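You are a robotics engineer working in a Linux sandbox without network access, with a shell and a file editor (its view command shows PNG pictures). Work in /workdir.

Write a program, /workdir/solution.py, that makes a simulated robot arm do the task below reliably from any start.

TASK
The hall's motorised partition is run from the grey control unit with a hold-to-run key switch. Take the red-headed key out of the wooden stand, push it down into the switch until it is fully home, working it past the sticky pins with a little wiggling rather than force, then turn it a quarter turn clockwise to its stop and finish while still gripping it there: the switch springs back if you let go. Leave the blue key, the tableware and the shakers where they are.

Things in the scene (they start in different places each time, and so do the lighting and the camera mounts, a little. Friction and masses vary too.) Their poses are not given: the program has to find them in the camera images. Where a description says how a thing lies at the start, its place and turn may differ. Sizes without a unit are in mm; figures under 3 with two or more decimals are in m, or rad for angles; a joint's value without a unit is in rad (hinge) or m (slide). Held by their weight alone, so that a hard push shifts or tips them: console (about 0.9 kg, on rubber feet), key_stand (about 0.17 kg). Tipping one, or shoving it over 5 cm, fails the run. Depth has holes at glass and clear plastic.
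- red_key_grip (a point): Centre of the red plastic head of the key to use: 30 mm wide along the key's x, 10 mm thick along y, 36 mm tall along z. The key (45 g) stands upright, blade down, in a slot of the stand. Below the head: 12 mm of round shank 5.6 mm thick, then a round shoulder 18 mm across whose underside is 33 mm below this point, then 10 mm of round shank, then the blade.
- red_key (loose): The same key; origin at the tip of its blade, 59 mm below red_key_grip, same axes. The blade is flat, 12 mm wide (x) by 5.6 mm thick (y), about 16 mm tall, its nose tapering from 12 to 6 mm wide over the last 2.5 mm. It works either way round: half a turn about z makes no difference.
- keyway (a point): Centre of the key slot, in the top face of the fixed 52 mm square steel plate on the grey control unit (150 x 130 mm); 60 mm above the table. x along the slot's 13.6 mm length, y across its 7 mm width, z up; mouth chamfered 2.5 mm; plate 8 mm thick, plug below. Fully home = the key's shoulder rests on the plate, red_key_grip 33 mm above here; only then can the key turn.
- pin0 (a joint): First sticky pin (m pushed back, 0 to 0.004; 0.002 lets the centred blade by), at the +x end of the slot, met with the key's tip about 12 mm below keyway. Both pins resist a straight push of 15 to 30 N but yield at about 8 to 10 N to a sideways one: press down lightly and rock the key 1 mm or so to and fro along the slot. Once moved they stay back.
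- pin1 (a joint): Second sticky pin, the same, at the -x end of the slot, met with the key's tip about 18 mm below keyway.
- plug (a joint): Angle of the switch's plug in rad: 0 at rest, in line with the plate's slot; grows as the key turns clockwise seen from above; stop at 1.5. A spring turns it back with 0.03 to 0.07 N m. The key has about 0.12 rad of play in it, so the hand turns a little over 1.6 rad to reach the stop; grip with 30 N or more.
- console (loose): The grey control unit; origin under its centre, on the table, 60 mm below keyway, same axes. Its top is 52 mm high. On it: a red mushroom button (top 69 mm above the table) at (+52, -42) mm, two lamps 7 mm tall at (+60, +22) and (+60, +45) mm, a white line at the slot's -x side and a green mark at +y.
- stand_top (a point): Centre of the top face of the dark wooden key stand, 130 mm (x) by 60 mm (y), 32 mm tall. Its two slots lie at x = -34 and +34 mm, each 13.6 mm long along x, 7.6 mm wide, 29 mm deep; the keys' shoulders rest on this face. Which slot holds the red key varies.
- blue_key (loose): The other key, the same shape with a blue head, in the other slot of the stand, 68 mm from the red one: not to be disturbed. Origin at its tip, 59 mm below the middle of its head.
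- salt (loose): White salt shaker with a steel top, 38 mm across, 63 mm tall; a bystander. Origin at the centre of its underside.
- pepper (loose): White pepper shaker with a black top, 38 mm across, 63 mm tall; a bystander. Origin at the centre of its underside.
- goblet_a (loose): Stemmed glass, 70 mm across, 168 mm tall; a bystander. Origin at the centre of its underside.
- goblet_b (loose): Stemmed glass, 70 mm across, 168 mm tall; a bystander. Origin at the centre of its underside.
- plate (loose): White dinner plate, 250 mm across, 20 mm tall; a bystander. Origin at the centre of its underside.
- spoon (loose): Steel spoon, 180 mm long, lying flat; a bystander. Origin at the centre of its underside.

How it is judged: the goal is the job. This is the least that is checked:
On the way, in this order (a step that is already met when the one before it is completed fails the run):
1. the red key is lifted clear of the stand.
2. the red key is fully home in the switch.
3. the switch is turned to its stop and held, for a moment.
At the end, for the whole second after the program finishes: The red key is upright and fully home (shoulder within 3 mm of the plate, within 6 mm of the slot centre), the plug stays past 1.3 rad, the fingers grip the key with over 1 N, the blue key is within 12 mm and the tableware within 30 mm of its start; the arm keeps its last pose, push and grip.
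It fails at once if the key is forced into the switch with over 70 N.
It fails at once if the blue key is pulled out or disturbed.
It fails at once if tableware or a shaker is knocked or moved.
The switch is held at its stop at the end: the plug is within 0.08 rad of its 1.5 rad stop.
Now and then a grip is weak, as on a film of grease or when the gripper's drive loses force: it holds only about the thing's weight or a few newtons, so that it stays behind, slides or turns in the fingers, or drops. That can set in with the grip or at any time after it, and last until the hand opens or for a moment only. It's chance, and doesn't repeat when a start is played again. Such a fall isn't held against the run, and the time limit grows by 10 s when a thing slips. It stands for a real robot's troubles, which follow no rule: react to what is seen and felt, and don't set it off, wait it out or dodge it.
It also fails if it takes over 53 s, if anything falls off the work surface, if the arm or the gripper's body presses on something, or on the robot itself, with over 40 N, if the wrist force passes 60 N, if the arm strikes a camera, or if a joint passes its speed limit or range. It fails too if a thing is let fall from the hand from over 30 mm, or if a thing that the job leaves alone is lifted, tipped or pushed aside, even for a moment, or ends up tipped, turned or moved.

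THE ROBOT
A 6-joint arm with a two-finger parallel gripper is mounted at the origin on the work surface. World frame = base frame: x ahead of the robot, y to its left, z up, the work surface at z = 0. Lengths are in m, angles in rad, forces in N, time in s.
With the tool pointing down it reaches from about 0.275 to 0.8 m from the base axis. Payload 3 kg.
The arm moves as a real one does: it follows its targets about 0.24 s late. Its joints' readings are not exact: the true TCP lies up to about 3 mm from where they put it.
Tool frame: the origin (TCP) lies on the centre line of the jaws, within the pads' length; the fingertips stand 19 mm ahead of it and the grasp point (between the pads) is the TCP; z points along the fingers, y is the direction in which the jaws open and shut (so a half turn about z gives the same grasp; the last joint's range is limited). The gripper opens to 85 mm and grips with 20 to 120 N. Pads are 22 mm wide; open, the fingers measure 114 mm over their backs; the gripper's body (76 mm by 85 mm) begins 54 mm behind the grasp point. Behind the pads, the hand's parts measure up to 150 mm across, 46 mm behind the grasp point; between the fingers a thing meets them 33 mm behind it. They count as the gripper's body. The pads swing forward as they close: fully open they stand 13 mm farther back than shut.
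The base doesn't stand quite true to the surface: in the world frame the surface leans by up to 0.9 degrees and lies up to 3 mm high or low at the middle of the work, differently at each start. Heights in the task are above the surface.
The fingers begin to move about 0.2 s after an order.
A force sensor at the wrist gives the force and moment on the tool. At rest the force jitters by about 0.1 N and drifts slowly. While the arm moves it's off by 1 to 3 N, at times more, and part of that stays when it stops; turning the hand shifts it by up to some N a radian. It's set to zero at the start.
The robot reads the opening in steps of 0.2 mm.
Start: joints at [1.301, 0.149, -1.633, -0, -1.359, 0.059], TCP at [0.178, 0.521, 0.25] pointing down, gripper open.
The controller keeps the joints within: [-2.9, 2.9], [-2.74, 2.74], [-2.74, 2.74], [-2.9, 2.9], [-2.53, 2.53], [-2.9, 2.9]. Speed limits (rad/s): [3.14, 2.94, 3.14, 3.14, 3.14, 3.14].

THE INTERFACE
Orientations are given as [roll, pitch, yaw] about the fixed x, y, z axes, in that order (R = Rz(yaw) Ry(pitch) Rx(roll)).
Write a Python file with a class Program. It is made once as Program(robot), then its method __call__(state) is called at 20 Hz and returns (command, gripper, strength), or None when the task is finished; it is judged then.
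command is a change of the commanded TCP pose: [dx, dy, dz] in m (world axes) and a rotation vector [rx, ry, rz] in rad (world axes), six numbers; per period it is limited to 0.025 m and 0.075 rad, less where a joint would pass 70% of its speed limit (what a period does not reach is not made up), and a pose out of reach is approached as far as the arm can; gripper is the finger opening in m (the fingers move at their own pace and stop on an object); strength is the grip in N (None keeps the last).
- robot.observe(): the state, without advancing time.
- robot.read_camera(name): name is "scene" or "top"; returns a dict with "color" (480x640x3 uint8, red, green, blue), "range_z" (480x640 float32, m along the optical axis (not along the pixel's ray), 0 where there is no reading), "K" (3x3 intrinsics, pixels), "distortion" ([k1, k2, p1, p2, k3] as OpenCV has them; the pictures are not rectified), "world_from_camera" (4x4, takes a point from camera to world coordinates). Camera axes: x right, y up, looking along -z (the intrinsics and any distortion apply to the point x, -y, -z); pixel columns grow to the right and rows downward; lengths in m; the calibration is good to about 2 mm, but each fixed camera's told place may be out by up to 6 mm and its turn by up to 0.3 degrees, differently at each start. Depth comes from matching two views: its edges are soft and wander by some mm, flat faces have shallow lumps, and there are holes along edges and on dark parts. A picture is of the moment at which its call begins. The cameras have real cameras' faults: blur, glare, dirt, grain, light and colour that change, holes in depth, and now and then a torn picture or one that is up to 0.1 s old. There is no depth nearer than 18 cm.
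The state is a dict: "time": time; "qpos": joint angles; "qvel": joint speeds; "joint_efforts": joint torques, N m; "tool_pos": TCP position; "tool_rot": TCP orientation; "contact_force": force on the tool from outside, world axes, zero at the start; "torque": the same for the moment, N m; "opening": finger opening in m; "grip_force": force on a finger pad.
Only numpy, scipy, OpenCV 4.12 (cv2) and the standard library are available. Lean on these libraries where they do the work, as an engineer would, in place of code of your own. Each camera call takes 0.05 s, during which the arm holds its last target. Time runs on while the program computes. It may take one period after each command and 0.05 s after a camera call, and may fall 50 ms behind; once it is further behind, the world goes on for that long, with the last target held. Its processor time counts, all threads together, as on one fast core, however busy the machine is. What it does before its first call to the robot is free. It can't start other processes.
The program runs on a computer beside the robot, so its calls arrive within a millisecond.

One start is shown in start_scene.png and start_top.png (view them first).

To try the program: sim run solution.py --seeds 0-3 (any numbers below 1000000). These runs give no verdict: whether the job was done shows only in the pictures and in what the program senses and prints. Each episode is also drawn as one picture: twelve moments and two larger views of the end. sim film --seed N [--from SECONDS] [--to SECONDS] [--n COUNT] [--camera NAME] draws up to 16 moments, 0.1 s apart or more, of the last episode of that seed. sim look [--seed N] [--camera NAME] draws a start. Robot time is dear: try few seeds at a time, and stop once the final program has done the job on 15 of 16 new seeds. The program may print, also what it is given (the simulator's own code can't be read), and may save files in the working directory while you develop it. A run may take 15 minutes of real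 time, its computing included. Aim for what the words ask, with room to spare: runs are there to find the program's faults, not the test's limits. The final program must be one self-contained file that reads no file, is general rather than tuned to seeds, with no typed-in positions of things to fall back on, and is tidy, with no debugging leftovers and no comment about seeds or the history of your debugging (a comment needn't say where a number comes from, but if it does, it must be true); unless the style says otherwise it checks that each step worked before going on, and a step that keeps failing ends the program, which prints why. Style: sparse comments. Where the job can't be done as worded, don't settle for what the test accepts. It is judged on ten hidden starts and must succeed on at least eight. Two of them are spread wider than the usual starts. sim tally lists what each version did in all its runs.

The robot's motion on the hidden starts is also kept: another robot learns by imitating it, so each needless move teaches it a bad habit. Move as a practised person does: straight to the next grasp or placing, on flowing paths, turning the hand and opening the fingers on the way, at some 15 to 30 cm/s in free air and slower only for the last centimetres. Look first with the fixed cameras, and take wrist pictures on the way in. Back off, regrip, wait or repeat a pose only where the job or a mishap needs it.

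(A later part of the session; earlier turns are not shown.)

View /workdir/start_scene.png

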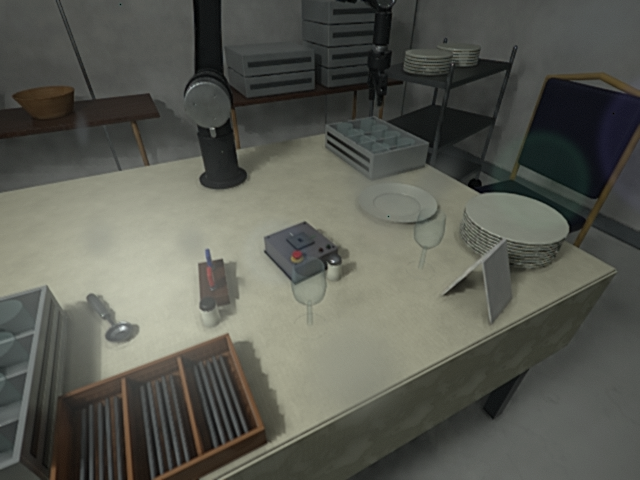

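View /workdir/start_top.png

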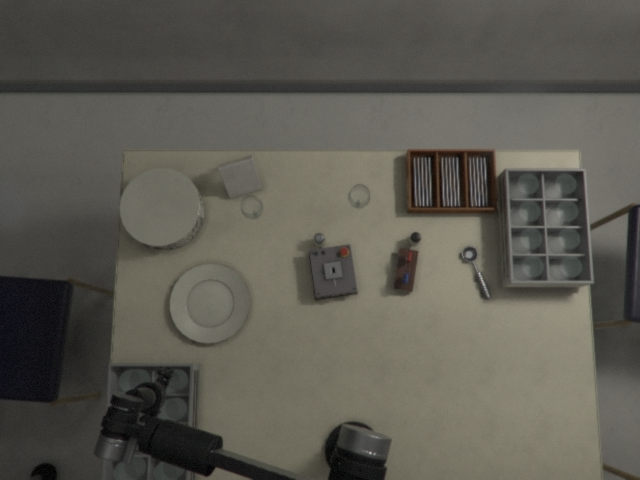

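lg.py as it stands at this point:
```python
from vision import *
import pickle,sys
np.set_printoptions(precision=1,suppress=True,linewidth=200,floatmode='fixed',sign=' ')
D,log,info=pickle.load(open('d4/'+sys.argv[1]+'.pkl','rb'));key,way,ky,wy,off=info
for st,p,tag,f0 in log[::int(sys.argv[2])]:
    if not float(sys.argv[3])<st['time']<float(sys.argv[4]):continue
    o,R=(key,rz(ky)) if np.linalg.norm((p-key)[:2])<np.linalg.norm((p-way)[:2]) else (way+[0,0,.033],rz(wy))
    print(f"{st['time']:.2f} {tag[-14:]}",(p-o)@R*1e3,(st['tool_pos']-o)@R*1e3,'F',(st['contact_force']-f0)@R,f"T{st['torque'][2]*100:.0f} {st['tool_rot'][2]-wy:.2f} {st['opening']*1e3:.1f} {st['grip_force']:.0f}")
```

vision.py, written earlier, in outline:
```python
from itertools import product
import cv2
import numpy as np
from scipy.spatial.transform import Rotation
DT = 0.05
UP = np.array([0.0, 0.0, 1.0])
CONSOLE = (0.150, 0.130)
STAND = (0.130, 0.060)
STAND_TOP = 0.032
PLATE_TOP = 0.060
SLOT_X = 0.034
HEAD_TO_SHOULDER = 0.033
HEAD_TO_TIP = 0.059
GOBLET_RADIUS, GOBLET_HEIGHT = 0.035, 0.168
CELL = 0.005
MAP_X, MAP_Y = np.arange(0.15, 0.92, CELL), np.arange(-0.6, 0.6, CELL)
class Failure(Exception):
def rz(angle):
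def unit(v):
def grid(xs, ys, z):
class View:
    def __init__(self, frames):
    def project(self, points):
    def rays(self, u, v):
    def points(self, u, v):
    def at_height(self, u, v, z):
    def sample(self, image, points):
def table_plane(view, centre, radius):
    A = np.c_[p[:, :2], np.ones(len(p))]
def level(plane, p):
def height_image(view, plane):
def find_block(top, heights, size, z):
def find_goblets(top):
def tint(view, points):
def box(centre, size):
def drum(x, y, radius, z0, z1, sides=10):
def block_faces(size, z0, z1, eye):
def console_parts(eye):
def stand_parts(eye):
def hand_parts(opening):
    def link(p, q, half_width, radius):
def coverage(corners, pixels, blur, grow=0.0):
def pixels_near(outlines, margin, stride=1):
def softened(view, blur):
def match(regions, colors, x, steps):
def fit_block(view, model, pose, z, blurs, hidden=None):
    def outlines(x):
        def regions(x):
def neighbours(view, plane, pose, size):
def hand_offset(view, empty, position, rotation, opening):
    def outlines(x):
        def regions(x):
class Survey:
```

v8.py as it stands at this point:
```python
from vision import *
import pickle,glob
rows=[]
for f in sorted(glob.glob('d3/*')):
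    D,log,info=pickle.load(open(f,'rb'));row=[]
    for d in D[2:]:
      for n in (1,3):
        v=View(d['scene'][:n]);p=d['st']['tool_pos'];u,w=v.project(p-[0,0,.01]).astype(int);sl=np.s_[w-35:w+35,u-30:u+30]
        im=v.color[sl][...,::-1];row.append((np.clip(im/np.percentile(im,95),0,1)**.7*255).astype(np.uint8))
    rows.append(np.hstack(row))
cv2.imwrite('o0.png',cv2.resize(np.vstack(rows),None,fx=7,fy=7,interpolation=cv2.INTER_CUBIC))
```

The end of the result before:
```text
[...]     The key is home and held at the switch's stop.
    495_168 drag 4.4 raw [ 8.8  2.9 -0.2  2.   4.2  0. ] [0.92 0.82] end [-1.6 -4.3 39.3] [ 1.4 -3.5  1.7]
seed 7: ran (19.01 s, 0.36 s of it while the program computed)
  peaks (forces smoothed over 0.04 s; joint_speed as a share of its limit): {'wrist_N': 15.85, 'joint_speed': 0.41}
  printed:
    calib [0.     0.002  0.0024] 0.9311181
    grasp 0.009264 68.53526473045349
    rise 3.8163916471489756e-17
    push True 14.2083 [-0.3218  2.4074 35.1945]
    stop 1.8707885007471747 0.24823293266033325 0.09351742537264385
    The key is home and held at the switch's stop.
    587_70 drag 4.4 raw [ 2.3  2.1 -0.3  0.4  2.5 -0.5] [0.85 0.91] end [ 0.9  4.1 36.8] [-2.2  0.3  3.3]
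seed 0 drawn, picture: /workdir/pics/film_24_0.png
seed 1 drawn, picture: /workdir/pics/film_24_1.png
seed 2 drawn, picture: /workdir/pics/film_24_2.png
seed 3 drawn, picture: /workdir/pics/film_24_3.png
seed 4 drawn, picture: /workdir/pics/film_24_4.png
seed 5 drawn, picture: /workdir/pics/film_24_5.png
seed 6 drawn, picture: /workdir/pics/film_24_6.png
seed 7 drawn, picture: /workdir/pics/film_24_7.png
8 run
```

```bash
cd /workdir; python3 lg.py 429_136 2 3.5 13.5; echo; python3 lg.py 622_179 2 8 22
```

```bash
cd /workdir; python3 lg.py 672_72 2 4.5 13; echo; python3 lg.py 666_128 3 8 30;cat > v8.py <<'E'
from vision import *
import pickle,glob,sys
rows=[]
for f in sys.argv[1:]:
    D,log,info=pickle.load(open(f'd4/{f}.pkl','rb'));row=[]
    for n,st,fr in [d for d in D[6:] if d[0]=='scene'][:6]:
        v=View([fr]);p=st['tool_pos'];u,w=v.project(p-[0,0,.02]).astype(int);sl=np.s_[w-35:w+35,u-30:u+30]
        im=v.color[sl][...,::-1];row.append((np.clip(im/np.percentile(im,95),0,1)**.7*255).astype(np.uint8))
    rows.append(np.hstack(row+[row[0]*0]*(6-len(row))))
cv2.imwrite('o0.png',cv2.resize(np.vstack(rows),None,fx=5.5,fy=5.5,interpolation=cv2.INTER_CUBIC))
E
python3 v8.py 429_136 672_72 495_168 666_128 622_179
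```

View /workdir/o0.png

```text
3.57 travel [-115.5   91.5   98.1] [-182.3  141.1  123.2] F [-1.5 -0.3  0.7] T-0 -0.06 32.0 0
3.67 travel [-93.3  74.5  90.5] [-160.0  124.2  115.9] F [ 0.5 -0.3  0.5] T-1 -0.11 32.0 0
3.77 travel [-71.1  57.5  83.0] [-137.7  107.2  108.7] F [ 0.4  0.2  1.2] T0 -0.16 32.0 0
3.87 travel [-49.0  40.6  75.4] [-115.4   90.3  101.5] F [-0.4  0.3 -0.5] T-1 -0.21 32.0 0
3.97 travel [-30.2  26.2  69.0] [-93.1  73.3  94.2] F [ 0.3 -1.0  0.8] T0 -0.27 32.0 0
4.07 travel [-15.9  15.2  64.2] [-70.9  56.5  87.0] F [ 1.0 -1.0 -0.0] T1 -0.32 32.0 0
4.17 travel [-6.0  7.6 60.8] [-50.1  40.7  80.0] F [ 0.7 -0.2 -0.7] T-1 -0.36 32.0 0
4.27 travel [-0.5  3.4 58.9] [-32.0  27.2  73.9] F [ 1.5 -0.3 -0.5] T-0 -0.40 32.0 0
4.37 travel [  0.7   2.5  58.5] [-17.8  16.7  68.9] F [ 1.1 -1.3 -0.1] T1 -0.44 32.0 0
4.47 settle/wait [  0.7   2.5  58.5] [-9.0  9.3 65.3] F [ 0.5 -0.5  0.3] T0 -0.46 32.0 0
4.57 settle/wait [  0.7   2.5  58.5] [-3.9  5.4 62.6] F [ 0.2 -0.4 -0.0] T-0 -0.47 32.0 0
4.67 settle/wait [  0.7   2.5  58.5] [-1.5  3.9 60.8] F [ 0.2 -0.4 -0.2] T-1 -0.47 32.0 0
4.82 and/grasp/move [  0.7   2.4  56.1] [-0.1  3.3 59.8] F [-0.2 -0.3 -0.2] T1 -0.48 32.0 0
4.92 and/grasp/move [  0.6   2.1  48.7] [  0.3   3.2  59.4] F [-0.1 -0.3 -0.2] T-1 -0.48 32.0 0
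5.02 and/grasp/move [  0.4   1.6  36.4] [  0.0   3.0  58.2] F [ 0.2 -0.3 -0.1] T-0 -0.48 32.0 0
5.12 and/grasp/move [  0.2   0.9  20.7] [  0.2   2.7  54.9] F [ 0.3 -0.6  0.1] T-1 -0.48 32.0 0
5.22 and/grasp/move [ 0.1  0.4  8.9] [  3.5   2.4  48.2] F [ 0.8 -1.2  0.7] T-0 -0.48 32.0 0
5.32 and/grasp/move [ 0.0  0.1  2.0] [  2.8   1.8  34.8] F [ 1.0 -0.8  0.2] T-0 -0.48 32.0 0
5.42 and/grasp/move [ 0.0  0.0  0.0] [  0.9   1.1  20.4] F [-0.1 -0.1 -0.0] T-0 -0.48 32.0 0
5.52 sp/settle/wait [ 0.0  0.0  0.0] [  0.1   0.6  10.1] F [-0.1 -0.6 -0.9] T-1 -0.48 32.0 0
5.62 and/grasp/wait [ 0.0  0.0  0.0] [-0.1  0.4  4.5] F [ 0.2 -0.4 -0.5] T-1 -0.48 32.0 0
5.72 and/grasp/wait [ 0.0  0.0  0.0] [ 0.0  0.3  2.4] F [-0.0 -0.2  0.1] T0 -0.48 32.0 0
5.82 and/grasp/wait [ 0.0  0.0  0.0] [ 0.2  0.3  1.7] F [ 0.4 -0.4 -0.1] T-0 -0.48 26.1 0
5.92 and/grasp/wait [ 0.0  0.0  0.0] [ 0.2  0.3  1.3] F [-0.0 -0.5 -0.2] T-1 -0.48 11.2 0
6.02 ake_from_stand [ 0.0  0.0  1.2] [ 0.3  0.3  1.3] F [ 0.4 -0.2  5.7] T-1 -0.48 9.3 69
6.12 ake_from_stand [ 0.0  0.0  3.2] [ 0.3  0.3  1.3] F [ 0.4 -0.4  5.8] T-0 -0.48 9.3 69
6.22 ake_from_stand [ 0.0  0.0  6.0] [ 0.3  0.3  1.3] F [ 0.3 -0.4  5.9] T-0 -0.48 9.3 69
6.32 carry/travel [ 0.0  0.0  8.5] [ 0.3  0.3  1.3] F [ 0.4 -0.3  5.8] T-1 -0.48 9.3 69
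6.42 carry/travel [  0.0   0.0  15.8] [ 0.3  0.3  1.3] F [ 0.4 -0.3  5.7] T-0 -0.48 9.3 69
6.52 carry/travel [  0.0   0.0  28.2] [-0.1  0.3  1.3] F [ 1.3 -0.7  4.8] T-1 -0.48 9.3 68
6.62 carry/travel [  0.0   0.0  45.4] [-2.7  0.1  3.6] F [ 0.4 -0.1 -1.3] T-1 -0.48 9.3 68
6.72 carry/travel [  0.0   0.0  65.4] [-4.5  0.1 12.8] F [-0.4 -0.2 -1.9] T0 -0.48 9.3 68
6.82 carry/travel [-1.3  1.2 81.0] [-2.6  0.2 29.8] F [ 0.2 -0.7 -1.3] T-1 -0.48 9.3 68
6.92 carry/travel [-6.8  5.9 91.7] [-0.7  0.3 49.6] F [ 1.3 -0.3 -0.4] T-0 -0.48 9.3 68
7.02 carry/travel [-16.4  14.4  97.5] [-0.6  0.3 67.6] F [ 1.4 -0.6 -0.2] T-1 -0.48 9.3 68
7.12 carry/travel [-30.3  26.6  98.6] [-2.8  0.2 82.1] F [ 0.7 -0.7 -1.6] T-1 -0.48 9.3 68
7.22 carry/travel [-48.4  42.4  98.6] [-6.6  5.1 94.3] F [ 1.1 -1.2 -0.3] T-0 -0.47 9.3 68
7.32 carry/travel [-69.4  60.8  98.6] [-18.7  15.5  98.3] F [ 0.4 -1.3 -0.4] T-1 -0.45 9.3 68
7.42 carry/travel [-90.4  79.3  98.6] [-35.8  28.8  99.8] F [ 0.2 -0.7 -1.3] T-2 -0.43 9.3 68
7.52 carry/travel [-111.5   97.7   98.6] [-53.6  44.8 100.8] F [ 1.5 -0.1 -1.9] T0 -0.40 9.3 68
7.62 carry/travel [-132.5  116.2   98.6] [-73.0  62.3 101.5] F [ 0.2 -0.6 -1.1] T0 -0.37 9.3 68
7.72 carry/travel [-153.6  134.6   98.6] [-93.4  80.5 101.8] F [ 0.6 -1.5 -0.7] T1 -0.34 9.3 68
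7.82 carry/travel [  74.5 -189.9   71.9] [ 103.5 -265.8   75.3] F [-0.9 -1.9 -0.0] T-1 -0.31 9.3 68
7.92 carry/travel [  64.3 -163.8   71.9] [  93.5 -239.8   75.3] F [-0.7 -0.4  0.3] T-0 -0.28 9.3 68
8.02 carry/travel [  54.1 -137.8   71.9] [  83.4 -213.7   75.4] F [-0.9 -0.9  0.2] T-1 -0.25 9.3 68
8.12 carry/travel [  43.8 -111.7   71.9] [  73.3 -187.7   75.4] F [ 0.4 -1.3  0.1] T-1 -0.22 9.3 68
8.22 carry/travel [ 33.6 -85.6  71.9] [  63.2 -161.6   75.4] F [-1.3 -0.6 -1.0] T-0 -0.19 9.3 68
8.32 carry/travel [ 23.4 -59.7  71.9] [  53.2 -135.6   75.4] F [ 0.1 -0.9 -0.1] T-0 -0.16 9.3 68
8.42 carry/travel [ 14.7 -37.4  71.9] [  43.1 -109.5   75.4] F [-0.3 -1.3 -0.8] T-1 -0.13 9.3 68
8.52 carry/travel [  7.9 -20.2  71.9] [ 33.1 -83.7  75.4] F [ 1.4 -0.9 -0.1] T-0 -0.10 9.3 68
8.62 carry/travel [ 3.3 -8.3 71.9] [ 23.7 -59.8  75.4] F [-0.2 -0.3 -0.5] T-1 -0.07 9.3 68
8.72 carry/travel [ 0.6 -1.6 71.9] [ 15.7 -39.3  75.5] F [-0.3 -0.3 -1.7] T-1 -0.05 9.3 68
8.82 carry/travel [  0.0   0.0  71.9] [  9.3 -23.4  75.5] F [-0.3  0.1 -1.0] T-1 -0.03 9.3 68
8.97 rate/push_home [  0.0   0.0  68.9] [ 3.6 -8.3 74.7] F [ 1.1  0.0 -0.2] T-1 -0.01 9.3 68
9.07 rate/push_home [  0.1   0.0  62.0] [ 1.7 -3.6 73.6] F [ 0.3  0.3  0.2] T-1 -0.00 9.3 68
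9.17 rate/push_home [  0.1   0.0  53.3] [ 1.0 -1.4 72.1] F [ 0.1 -0.1  0.4] T-1 -0.00 9.3 68
9.27 rate/push_home [  0.1   0.0  44.9] [ 1.4 -0.3 69.6] F [-0.3 -0.0  0.3] T-1 -0.00 9.3 68
9.37 rate/push_home [ 0.1 -0.0 38.7] [  1.4   0.2  63.0] F [-0.1  0.2  0.1] T0 -0.00 9.3 68
9.47 rate/push_home [ 0.1 -0.0 34.6] [  0.8   0.2  53.8] F [ 0.2 -0.4  0.1] T1 -0.00 9.3 68
9.57 rate/push_home [ 0.1 -0.0 31.9] [  0.2   0.2  45.6] F [ 0.2 -0.4  0.1] T-0 -0.00 9.3 68
9.67 rate/push_home [ 0.1 -0.0 29.9] [  0.1   0.2  39.7] F [ 0.1 -0.0 -0.1] T-0 -0.00 9.3 68
9.77 rate/push_home [ 0.1 -0.0 28.1] [  0.1   0.2  35.7] F [ 0.1  0.2  0.1] T1 -0.00 9.3 68
9.87 rate/push_home [ 0.1 -0.0 26.4] [  0.2   0.3  32.9] F [-0.1  0.1 -0.0] T1 -0.00 9.3 68
9.97 rate/push_home [ 0.1 -0.0 24.7] [  0.2   0.3  30.6] F [-0.0 -0.2 -0.2] T0 -0.00 9.3 68
10.07 rate/push_home [  0.1   0.0  23.2] [  0.2   0.3  28.6] F [ 0.1  0.5 -0.1] T0 -0.00 9.3 68
10.17 rate/push_home [  0.0   0.0  23.6] [  0.3   0.4  27.1] F [-2.1 -0.2 16.3] T-1 -0.00 9.3 70
10.27 rate/push_home [-0.2 -0.0 26.7] [  0.5   0.4  26.8] F [-5.0 -0.7 30.0] T-2 -0.00 9.3 72
10.37 rate/push_home [-0.6 -0.0 28.4] [  0.6   0.4  26.7] F [-5.9  0.0 29.9] T-1 0.00 9.3 73
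10.47 rate/push_home [-0.9 -0.0 29.6] [  0.6   0.4  26.7] F [-5.8 -0.2 29.8] T-2 0.00 9.3 73
10.57 rate/push_home [-1.3 -0.1 30.8] [  0.6   0.4  26.7] F [-5.7 -0.5 29.7] T-2 0.00 9.3 73
10.67 rate/push_home [-1.6 -0.1 31.9] [  0.5   0.4  26.7] F [-3.7 -0.1 28.4] T-1 0.00 9.3 73
10.77 rate/push_home [-1.4  0.4 31.3] [  0.3   0.4  27.1] F [-0.6 -0.2 10.0] T-1 0.00 9.3 70
10.87 rate/push_home [-0.3  0.6 29.5] [-0.0  0.4 27.5] F [-0.0  0.0 -0.3] T-1 0.00 9.3 68
10.97 rate/push_home [ 0.5 -0.8 27.5] [-0.9  0.3 28.2] F [-0.1  0.1 -0.0] T-0 0.00 9.3 68
11.07 rate/push_home [-0.5 -2.2 25.8] [-1.0  0.3 28.5] F [-0.0  0.1 -0.3] T1 0.00 9.3 68
11.17 rate/push_home [-2.2 -2.5 24.2] [-1.0  0.3 28.5] F [ 0.1  0.1 -0.1] T-1 0.00 9.3 68
11.27 rate/push_home [-3.8 -1.5 22.6] [-1.3  0.2 28.2] F [ 0.0  0.2 -0.2] T-0 0.00 9.3 68
11.37 rate/push_home [-4.4  0.5 24.5] [-1.8  0.0 26.9] F [-2.2 -0.1 25.9] T0 0.00 9.3 72
11.47 rate/push_home [-3.5  2.3 26.9] [-1.9  0.0 26.7] F [-2.5 -0.0 28.9] T-2 0.00 9.3 72
11.57 rate/push_home [-1.5  2.9 27.6] [-2.1 -0.0 26.9] F [-0.3  0.7 19.7] T-0 0.00 9.3 71
11.67 rate/push_home [  0.5   1.9  28.0] [-2.2  0.1 27.0] F [ 0.2 -2.7 15.2] T2 0.00 9.3 70
11.77 rate/push_home [ 1.4 -0.5 28.7] [-2.2  0.5 27.0] F [ 0.5 -3.3 14.8] T-1 -0.00 9.3 70
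11.87 rate/push_home [ 0.4 -2.9 28.9] [-2.2  0.5 27.1] F [-0.9 -1.7  9.8] T0 -0.00 9.3 70
11.97 rate/push_home [-1.9 -3.9 27.5] [-1.8  0.7 27.4] F [-0.3  0.2  1.7] T0 -0.00 9.3 68
12.07 rate/push_home [-4.4 -3.0 25.6] [-2.2  0.5 27.7] F [-0.2  0.3 -0.1] T-0 0.00 9.3 68
12.17 rate/push_home [-5.6 -0.6 24.0] [-2.1 -0.6 27.7] F [ 0.1  0.1 -0.1] T-2 0.00 9.3 68
12.27 rate/push_home [-4.9  2.1 22.5] [-2.0 -1.0 27.7] F [-0.1  0.3 -0.1] T0 0.00 9.3 68
12.37 rate/push_home [-2.3  3.6 22.6] [-2.6 -1.2 27.1] F [  1.9   0.9  12.7] T0 0.00 9.3 70
12.47 rate/push_home [  0.5   2.9  24.2] [-2.4 -1.2 27.0] F [-2.0 -0.9 16.8] T-0 -0.00 9.3 71
12.57 rate/push_home [  2.0   0.3  25.4] [-2.3 -1.1 27.0] F [-2.7 -1.0 17.1] T-2 -0.00 9.3 71
12.67 rate/push_home [ 1.3 -2.8 27.3] [-1.9 -1.0 26.8] F [-5.2 -1.2 22.6] T-1 -0.00 9.3 72
12.77 rate/push_home [-1.5 -4.9 27.6] [-0.6 -0.6 27.1] F [-2.8 -0.7 13.1] T-2 -0.00 9.3 70
12.87 rate/push_home [-4.9 -4.5 27.2] [-0.2 -0.8 27.2] F [-1.3  2.1  9.6] T-1 -0.00 9.3 70
12.97 rate/push_home [-7.2 -1.8 27.1] [ 0.0 -1.9 27.2] F [-0.4  2.2  8.3] T0 0.00 9.3 69
13.07 rate/push_home [-7.0  1.7 25.2] [-0.7 -2.4 27.6] F [ 0.2  0.3 -0.1] T0 0.00 9.3 68
13.17 rate/push_home [-4.5  4.2 23.9] [-3.3 -3.2 27.3] F [ 0.5  0.3  3.1] T1 0.00 9.3 68
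13.27 rate/push_home [-0.8  4.3 23.7] [-4.4 -2.9 27.2] F [ 0.2 -2.0  7.2] T-1 -0.00 9.3 69
13.37 rate/push_home [  2.0   1.7  23.6] [-4.9 -1.1 27.2] F [ 0.4 -1.6  7.5] T-0 -0.00 9.3 69
13.47 rate/push_home [ 2.1 -2.3 25.8] [-4.6 -0.5 26.8] F [-3.7 -3.4 22.0] T-1 -0.00 9.3 71

8.04 carry/travel [-0.0  0.0 64.7] [  1.3 -19.6  70.9] F [-1.0  0.4 -0.0] T-1 -0.01 8.9 73
8.19 rate/push_home [ 0.0 -0.0 61.7] [ 0.5 -5.9 68.3] F [ 0.5 -0.2 -0.7] T-0 -0.00 8.9 73
8.29 rate/push_home [ 0.0 -0.0 54.7] [ 0.2 -2.6 66.5] F [-0.2 -0.2 -0.5] T0 -0.00 8.9 73
8.39 rate/push_home [ 0.0 -0.0 45.7] [-0.2 -1.7 64.4] F [ 0.3 -0.1 -0.3] T-0 -0.00 8.9 73
8.49 rate/push_home [ 0.1 -0.1 39.1] [-0.4 -1.3 60.9] F [ 0.1 -0.5 -0.1] T-2 -0.00 8.9 73
8.59 rate/push_home [ 0.1 -0.0 34.8] [  2.1   1.3  56.1] F [ 0.3  0.2 -0.3] T-0 -0.00 8.9 73
8.69 rate/push_home [ 0.1 -0.1 32.0] [  1.9   1.3  48.4] F [-0.1 -0.1 -0.3] T-0 -0.00 8.9 73
8.79 rate/push_home [ 0.1 -0.1 30.1] [  0.9   0.4  41.1] F [-0.3 -0.2  0.4] T0 0.00 8.9 73
8.89 rate/push_home [ 0.0 -0.1 28.3] [  0.5   0.2  36.3] F [-0.2  0.1 -0.0] T1 0.00 8.9 73
8.99 rate/push_home [ 0.0 -0.1 26.6] [  0.4   0.2  33.4] F [-0.3 -0.1  0.2] T-0 0.00 8.9 73
9.09 rate/push_home [-0.0 -0.1 26.6] [  0.5   0.3  31.6] F [-1.3 -1.2 11.3] T0 0.00 8.9 75
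9.19 rate/push_home [-0.1 -0.1 26.8] [  0.7   0.5  31.1] F [ 0.2  0.5  5.9] T-1 0.00 8.9 74
9.29 rate/push_home [-0.3  0.1 27.1] [  0.5   1.1  29.6] F [-4.2  3.0 11.5] T-1 0.00 8.9 75
9.39 rate/push_home [-0.5  0.2 27.4] [  0.3   1.2  29.6] F [-3.6  1.8 10.8] T-2 0.00 8.9 75
9.49 rate/push_home [-0.7  0.3 27.6] [  0.3   1.3  29.6] F [-3.4  1.3 10.5] T-1 0.00 8.9 75
9.59 rate/push_home [-0.9  0.3 27.7] [  0.2   1.3  29.6] F [-3.1  0.7 10.3] T-1 0.00 8.9 75
9.69 rate/push_home [-1.1  0.3 27.9] [  0.2   1.4  29.6] F [-2.8  0.4  9.9] T-1 0.00 8.9 75
9.79 rate/push_home [-0.6  1.1 28.2] [  0.0   1.4  29.5] F [-2.2  1.0 12.4] T-1 0.00 8.9 75
9.89 rate/push_home [  0.6   0.6  28.4] [-0.2  1.5 29.3] F [-2.7  1.8  8.9] T-2 0.00 8.9 75
9.99 rate/push_home [ 0.3 -0.9 27.7] [-0.4  1.7 29.3] F [-2.8  1.7  5.9] T-1 0.00 8.9 74
10.09 rate/push_home [-1.4 -1.8 27.3] [-0.4  1.7 29.3] F [-2.7  1.7  5.9] T-0 0.00 8.9 74
10.19 rate/push_home [-3.4 -1.3 26.9] [-0.4  1.7 29.3] F [-2.7  1.8  6.2] T-2 0.00 8.9 74
10.29 rate/push_home [-3.5  0.7 26.1] [-0.9  1.2 28.0] F [-0.7  3.8 -0.1] T-0 0.00 8.9 73
10.39 rate/push_home [-2.4  1.6 24.3] [-2.3 -0.1 25.4] F [ 0.0  4.2  0.1] T-1 0.00 8.9 73
10.49 rate/push_home [-1.9  1.5 22.9] [-2.8 -0.6 24.8] F [ 1.4  3.8  0.3] T-1 0.00 8.9 73
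10.59 rate/push_home [-1.9  1.6 21.4] [-2.7 -0.5 24.8] F [-0.2  1.8 -0.4] T-1 -0.00 8.9 73
10.69 rate/push_home [-1.9  1.6 20.0] [-2.4 -0.3 24.8] F [ 0.3  0.4 -0.6] T-1 -0.00 8.9 73
10.79 rate/push_home [-1.8  1.6 18.7] [-2.2  0.5 24.3] F [ 0.2 -0.1 -0.5] T-1 -0.00 8.9 73
10.89 rate/push_home [-1.8  1.6 17.5] [-2.4  1.0 22.3] F [-0.0 -1.3  0.1] T-1 0.00 8.9 73
10.99 rate/push_home [-1.8  1.5 16.2] [-2.3  1.1 20.5] F [ 0.3 -2.2 -0.1] T0 0.00 8.9 73
11.09 rate/push_home [-1.8  1.3 15.0] [-2.2  1.2 19.1] F [-0.2 -4.0  0.5] T-1 0.00 8.9 73
11.19 rate/push_home [-1.9  1.0 14.3] [-2.0  1.4 18.2] F [-1.5 -5.2  3.6] T-1 0.00 8.9 74
11.29 rate/push_home [-2.1  0.6 14.1] [-1.9  1.5 17.7] F [-3.8 -6.0  6.6] T-2 0.00 8.9 74
11.39 rate/push_home [-2.4  0.3 13.8] [-1.7  1.8 17.3] F [-4.9 -5.0  6.6] T-2 0.00 8.9 74
11.49 rate/push_home [-2.7  0.0 13.5] [-1.4  2.0 17.3] F [-4.8 -4.5  6.7] T-3 0.00 8.9 74
11.59 rate/push_home [-2.3 -0.1 12.6] [-1.7  1.9 16.5] F [-4.7 -1.4  3.3] T-2 0.00 8.9 74
11.69 rate/push_home [-1.6 -0.1 11.7] [-1.8  1.8 15.7] F [-3.7 -0.5  2.5] T-1 0.00 8.9 74
11.79 rate/push_home [-2.2 -0.1 10.7] [-1.8  1.7 14.9] F [-2.7  0.1  1.8] T-2 0.00 8.9 73
11.89 rate/push_home [-3.3 -0.1  9.8] [-1.9  1.7 14.1] F [-1.8  0.1  2.1] T-2 0.00 8.9 74
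11.99 rate/push_home [-4.4 -0.1  9.3] [-2.0  1.6 12.8] F [-0.6  0.1  5.3] T-1 0.00 8.9 74
12.09 rate/push_home [-5.0 -0.1  9.6] [-2.0  1.5 12.1] F [ 0.6  0.3  9.8] T0 0.00 8.9 75
12.19 rate/push_home [-4.6 -0.1  9.6] [-2.2  1.3 11.1] F [ 3.3  0.8  6.9] T1 0.00 8.9 74
12.29 rate/push_home [-3.4  0.0  8.4] [-2.6  1.0  9.9] F [ 5.4  1.4  1.8] T1 0.00 8.9 74
12.39 rate/push_home [-2.0  0.1  7.3] [-3.1  0.5  9.2] F [ 4.5  1.1  1.5] T1 0.00 8.9 74
12.49 rate/push_home [-0.9  0.1  6.1] [-3.1  0.4  9.2] F [ 4.3  0.5  0.1] T1 0.00 8.9 73
12.59 rate/push_home [-0.9  0.2  5.2] [-3.2  0.3  8.7] F [ 5.2  0.9  2.1] T-1 0.00 8.9 74
12.69 rate/push_home [-1.4  0.3  4.7] [-3.6  0.0  6.7] F [ 4.6  2.6  3.5] T1 0.00 8.9 74
12.79 rate/push_home [-2.3  0.4  6.9] [-3.5  0.1  6.3] F [ 1.9 -0.2 17.3] T0 0.00 8.9 76
12.89 rate/push_home [-3.2  0.4  8.5] [-3.5  0.1  6.3] F [ 1.6 -0.1 20.2] T1 0.00 8.9 76
12.99 rate/push_home [-3.2  0.3  9.7] [-3.5  0.1  6.3] F [ 1.7 -0.2 20.2] T1 0.00 8.9 76
13.09 rate/push_home [-2.4  0.3 10.8] [-3.5  0.1  6.3] F [ 1.6 -0.1 20.1] T0 0.00 8.9 76
13.19 rate/push_home [-0.8  0.3 12.0] [-3.5  0.1  6.2] F [ 1.7 -0.2 20.1] T1 0.00 8.9 76
13.29 rate/push_home [  0.6   0.3  13.1] [-3.5  0.1  6.3] F [  2.2   0.6  19.7] T-1 0.00 8.9 76
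13.39 rate/push_home [  1.2   0.4  11.6] [-3.5  0.1  6.6] F [ 3.7  1.9  1.5] T0 0.00 8.9 74
13.49 rate/push_home [  0.5   0.5  10.0] [-3.7 -0.0  7.4] F [ 1.6  1.2 -3.6] T-2 0.00 8.9 73
13.59 rate/push_home [-1.3  0.5  8.8] [-3.3  0.4  9.4] F [-3.1 -1.1 -3.1] T-1 0.00 8.9 73
13.69 rate/push_home [-3.2  0.5  7.7] [-2.7  0.9 10.3] F [-4.1 -0.9  0.8] T-1 0.00 8.9 73
13.79 rate/push_home [-4.2  0.4  6.6] [-2.7  1.0 10.4] F [-3.8 -0.3  0.8] T-1 0.00 8.9 73
13.89 rate/push_home [-3.6  0.4  5.5] [-2.4  1.2 10.3] F [-3.7 -1.2 -0.1] T-2 0.00 8.9 73
13.99 rate/push_home [-1.8  0.3  4.6] [-1.7  1.8  9.7] F [-3.5 -1.8  1.5] T-1 0.00 8.9 74
14.09 rate/push_home [ 0.2  0.3  3.6] [-1.9  1.6  8.1] F [-1.4 -0.1  0.8] T-0 0.00 8.9 73
14.19 rate/push_home [ 1.2  0.3  2.7] [-1.9  1.6  7.7] F [-1.9 -0.5  0.0] T-1 0.00 8.9 73
14.29 rate/push_home [ 0.4  0.3  2.1] [-1.9  1.6  6.8] F [-2.1  1.0  2.0] T-1 0.00 8.9 74
14.39 rate/push_home [-2.2  0.4  5.8] [-1.4  1.5  6.1] F [-9.2 -1.6 30.3] T-1 0.00 8.9 78
14.49 rate/push_home [-5.2  0.4  7.4] [-1.4  1.5  6.1] F [-10.4  -1.2  32.9] T-1 0.00 8.9 78
14.59 rate/push_home [-7.1  0.4  8.6] [-1.4  1.5  6.1] F [-10.5  -1.3  32.9] T-1 0.00 8.9 78
14.69 rate/push_home [-7.2  0.5  8.7] [-1.4  1.5  6.3] F [-6.9  1.1 18.3] T-0 0.00 8.9 76
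14.79 rate/push_home [-4.8  0.7  7.9] [-2.2  0.7  6.4] F [ 3.4  3.9  7.8] T-1 -0.00 8.9 75
14.89 rate/push_home [-1.5  0.9  7.1] [-2.5  0.2  6.5] F [ 6.5  2.4  5.2] T-0 -0.00 8.9 74
14.99 rate/push_home [ 0.9  1.0  6.6] [-2.5  0.2  6.5] F [ 6.5  2.1  5.4] T-0 -0.00 8.9 74
15.09 rate/push_home [ 1.2  1.1  6.1] [-2.5  0.2  6.5] F [ 6.0  1.8  4.5] T-0 -0.00 8.9 74
15.19 rate/push_home [-1.1  1.0  5.7] [-1.9  0.8  6.5] F [-1.9 -3.1  7.5] T-1 -0.00 8.9 74
15.29 operate/turn [-2.3  1.0  6.1] [-1.5  1.3  6.3] F [-5.9 -3.7 14.3] T2 -0.00 8.9 75
15.39 operate/turn [-2.7  0.8  6.3] [-1.5  1.4  6.3] F [-5.9 -3.0 15.0] T-1 -0.00 8.9 76
15.49 operate/turn [-3.1  0.6  6.5] [-1.4  1.4  6.3] F [-6.1 -2.9 15.2] T0 -0.01 8.9 76
15.59 operate/turn [-3.4  0.5  6.7] [-1.4  1.4  6.3] F [-5.3 -1.5 14.6] T3 -0.03 8.9 76
15.69 operate/turn [-3.7  0.5  6.9] [-1.4  1.4  6.3] F [-5.2 -1.0 14.7] T1 -0.08 8.9 75
15.79 operate/turn [-4.0  0.3  7.2] [-1.4  1.4  6.3] F [-5.5 -2.5 15.5] T4 -0.15 8.9 76
15.89 operate/turn [-4.3  0.2  7.4] [-1.4  1.4  6.4] F [-4.9 -2.3 15.6] T4 -0.25 8.9 76
15.99 operate/turn [-4.6  0.0  7.6] [-1.4  1.4  6.3] F [-4.9 -3.1 15.6] T4 -0.37 8.9 76
16.09 operate/turn [-4.9 -0.1  8.0] [-1.6  1.2  6.3] F [-4.4 -0.7 16.5] T5 -0.49 8.9 76
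16.19 operate/turn [-5.0 -0.0  8.1] [-1.8  1.0  6.4] F [-1.0  1.0 12.5] T5 -0.62 8.9 75
16.29 operate/turn [-4.9  0.1  8.2] [-1.9  0.9  6.4] F [ 1.1  3.1  9.9] T6 -0.75 8.9 75
16.39 operate/turn [-4.8  0.3  8.2] [-2.0  0.9  6.5] F [ 2.2  3.5  7.9] T7 -0.88 8.9 74
16.49 operate/turn [-4.7  0.5  8.2] [-2.0  0.8  6.5] F [ 2.3  3.2  7.3] T8 -1.01 8.9 74
16.59 operate/turn [-4.6  0.7  8.2] [-2.0  0.9  6.5] F [ 2.4  3.7  7.9] T9 -1.14 8.9 74
16.69 operate/turn [-4.5  1.0  8.2] [-2.0  0.9  6.5] F [ 1.1  4.2  7.2] T8 -1.26 8.9 74
16.79 operate/turn [-4.4  1.2  8.2] [-2.0  0.9  6.5] F [ 1.8  3.8  7.5] T9 -1.38 8.9 74
16.89 operate/turn [-4.3  1.5  8.2] [-2.0  0.9  6.5] F [ 1.9  3.8  8.4] T9 -1.47 8.9 74
16.99 operate/turn [-4.1  1.7  8.2] [-2.0  0.9  6.5] F [ 2.6  4.4  7.0] T9 -1.54 8.9 74
17.09 operate/turn [-4.0  2.0  8.2] [-2.0  0.9  6.5] F [ 2.2  4.9  7.6] T10 -1.58 8.9 74
17.19 operate/turn [-3.8  2.3  8.2] [-2.0  0.9  6.5] F [ 2.1  4.2  7.4] T10 -1.62 8.9 74
17.29 operate/turn [-3.7  2.6  8.2] [-2.0  0.9  6.5] F [ 2.5  4.7  7.4] T10 -1.64 8.9 74
17.39 operate/turn [-3.6  2.8  8.2] [-2.0  0.9  6.5] F [ 2.3  4.8  7.4] T9 -1.66 8.9 74
17.49 operate/turn [-3.4  3.1  8.2] [-2.0  0.9  6.5] F [ 2.6  4.5  7.0] T11 -1.69 8.9 74
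17.59 operate/turn [-3.2  3.4  8.2] [-1.9  0.9  6.5] F [ 3.0  4.3  5.8] T15 -1.71 8.9 74
17.69 operate/turn [-3.2  3.5  8.2] [-1.9  1.0  6.6] F [ 1.0  2.4 -1.1] T16 -1.73 8.9 73
17.79 operate/turn [-3.2  3.6  8.0] [-2.5  0.4  6.8] F [-0.4  0.5 -6.3] T11 -1.74 8.9 72
17.89 operate/turn [-3.2  3.6  7.8] [-2.5  0.4  7.6] F [-1.1 -0.3 -5.9] T10 -1.75 8.9 72
17.99 operate/turn [-3.2  3.5  7.6] [-2.2  1.2  7.9] F [-0.1 -1.1 -5.1] T8 -1.75 8.9 72
18.09 operate/turn [-3.2  3.5  7.4] [-2.4  2.3  8.0] F [ 0.5 -0.8 -5.1] T8 -1.75 8.9 72
18.19 operate/turn [-3.2  3.4  7.2] [-2.8  3.0  8.0] F [ 1.0 -0.8 -4.9] T9 -1.75 8.9 72
18.29 operate/turn [-3.1  3.4  7.1] [-3.1  3.4  8.0] F [ 0.9 -0.8 -4.3] T8 -1.75 8.9 73
18.39 operate/turn [-3.0  3.3  6.9] [-3.2  3.5  8.0] F [ 1.0 -1.5 -3.5] T7 -1.75 8.9 73
18.49 operate/turn [-3.0  3.2  6.8] [-3.2  3.5  8.0] F [ 0.3 -1.6 -2.0] T8 -1.76 8.9 73
18.59 operate/turn [-3.0  3.1  6.8] [-3.2  3.5  8.0] F [-0.2 -1.9 -0.7] T11 -1.78 8.9 73
18.69 operate/turn [-3.0  3.0  6.8] [-3.2  3.6  7.9] F [ 0.2 -2.0  1.1] T15 -1.79 8.9 73
18.79 operate/turn [-3.0  2.9  6.8] [-3.2  3.6  7.9] F [ 0.1 -1.5  1.3] T16 -1.81 8.9 73
18.89 operate/turn [-3.0  2.8  6.8] [-3.2  3.5  7.9] F [-0.0 -1.8  1.3] T21 -1.82 8.9 74
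18.99 operate/turn [-3.0  2.7  6.8] [-3.2  3.5  7.9] F [-0.0 -1.9  1.3] T20 -1.83 8.9 74
19.09 operate/turn [-3.0  2.6  6.8] [-3.2  3.5  7.9] F [ 0.1 -2.3  1.2] T21 -1.83 8.9 74
19.19 operate/turn [-3.0  2.4  6.8] [-3.2  3.5  7.9] F [-0.0 -2.1  1.3] T24 -1.84 8.9 74
19.29  [-3.0  2.4  6.8] [-3.2  3.5  7.9] F [-0.0 -2.1  1.3] T23 -1.84 8.9 74
```

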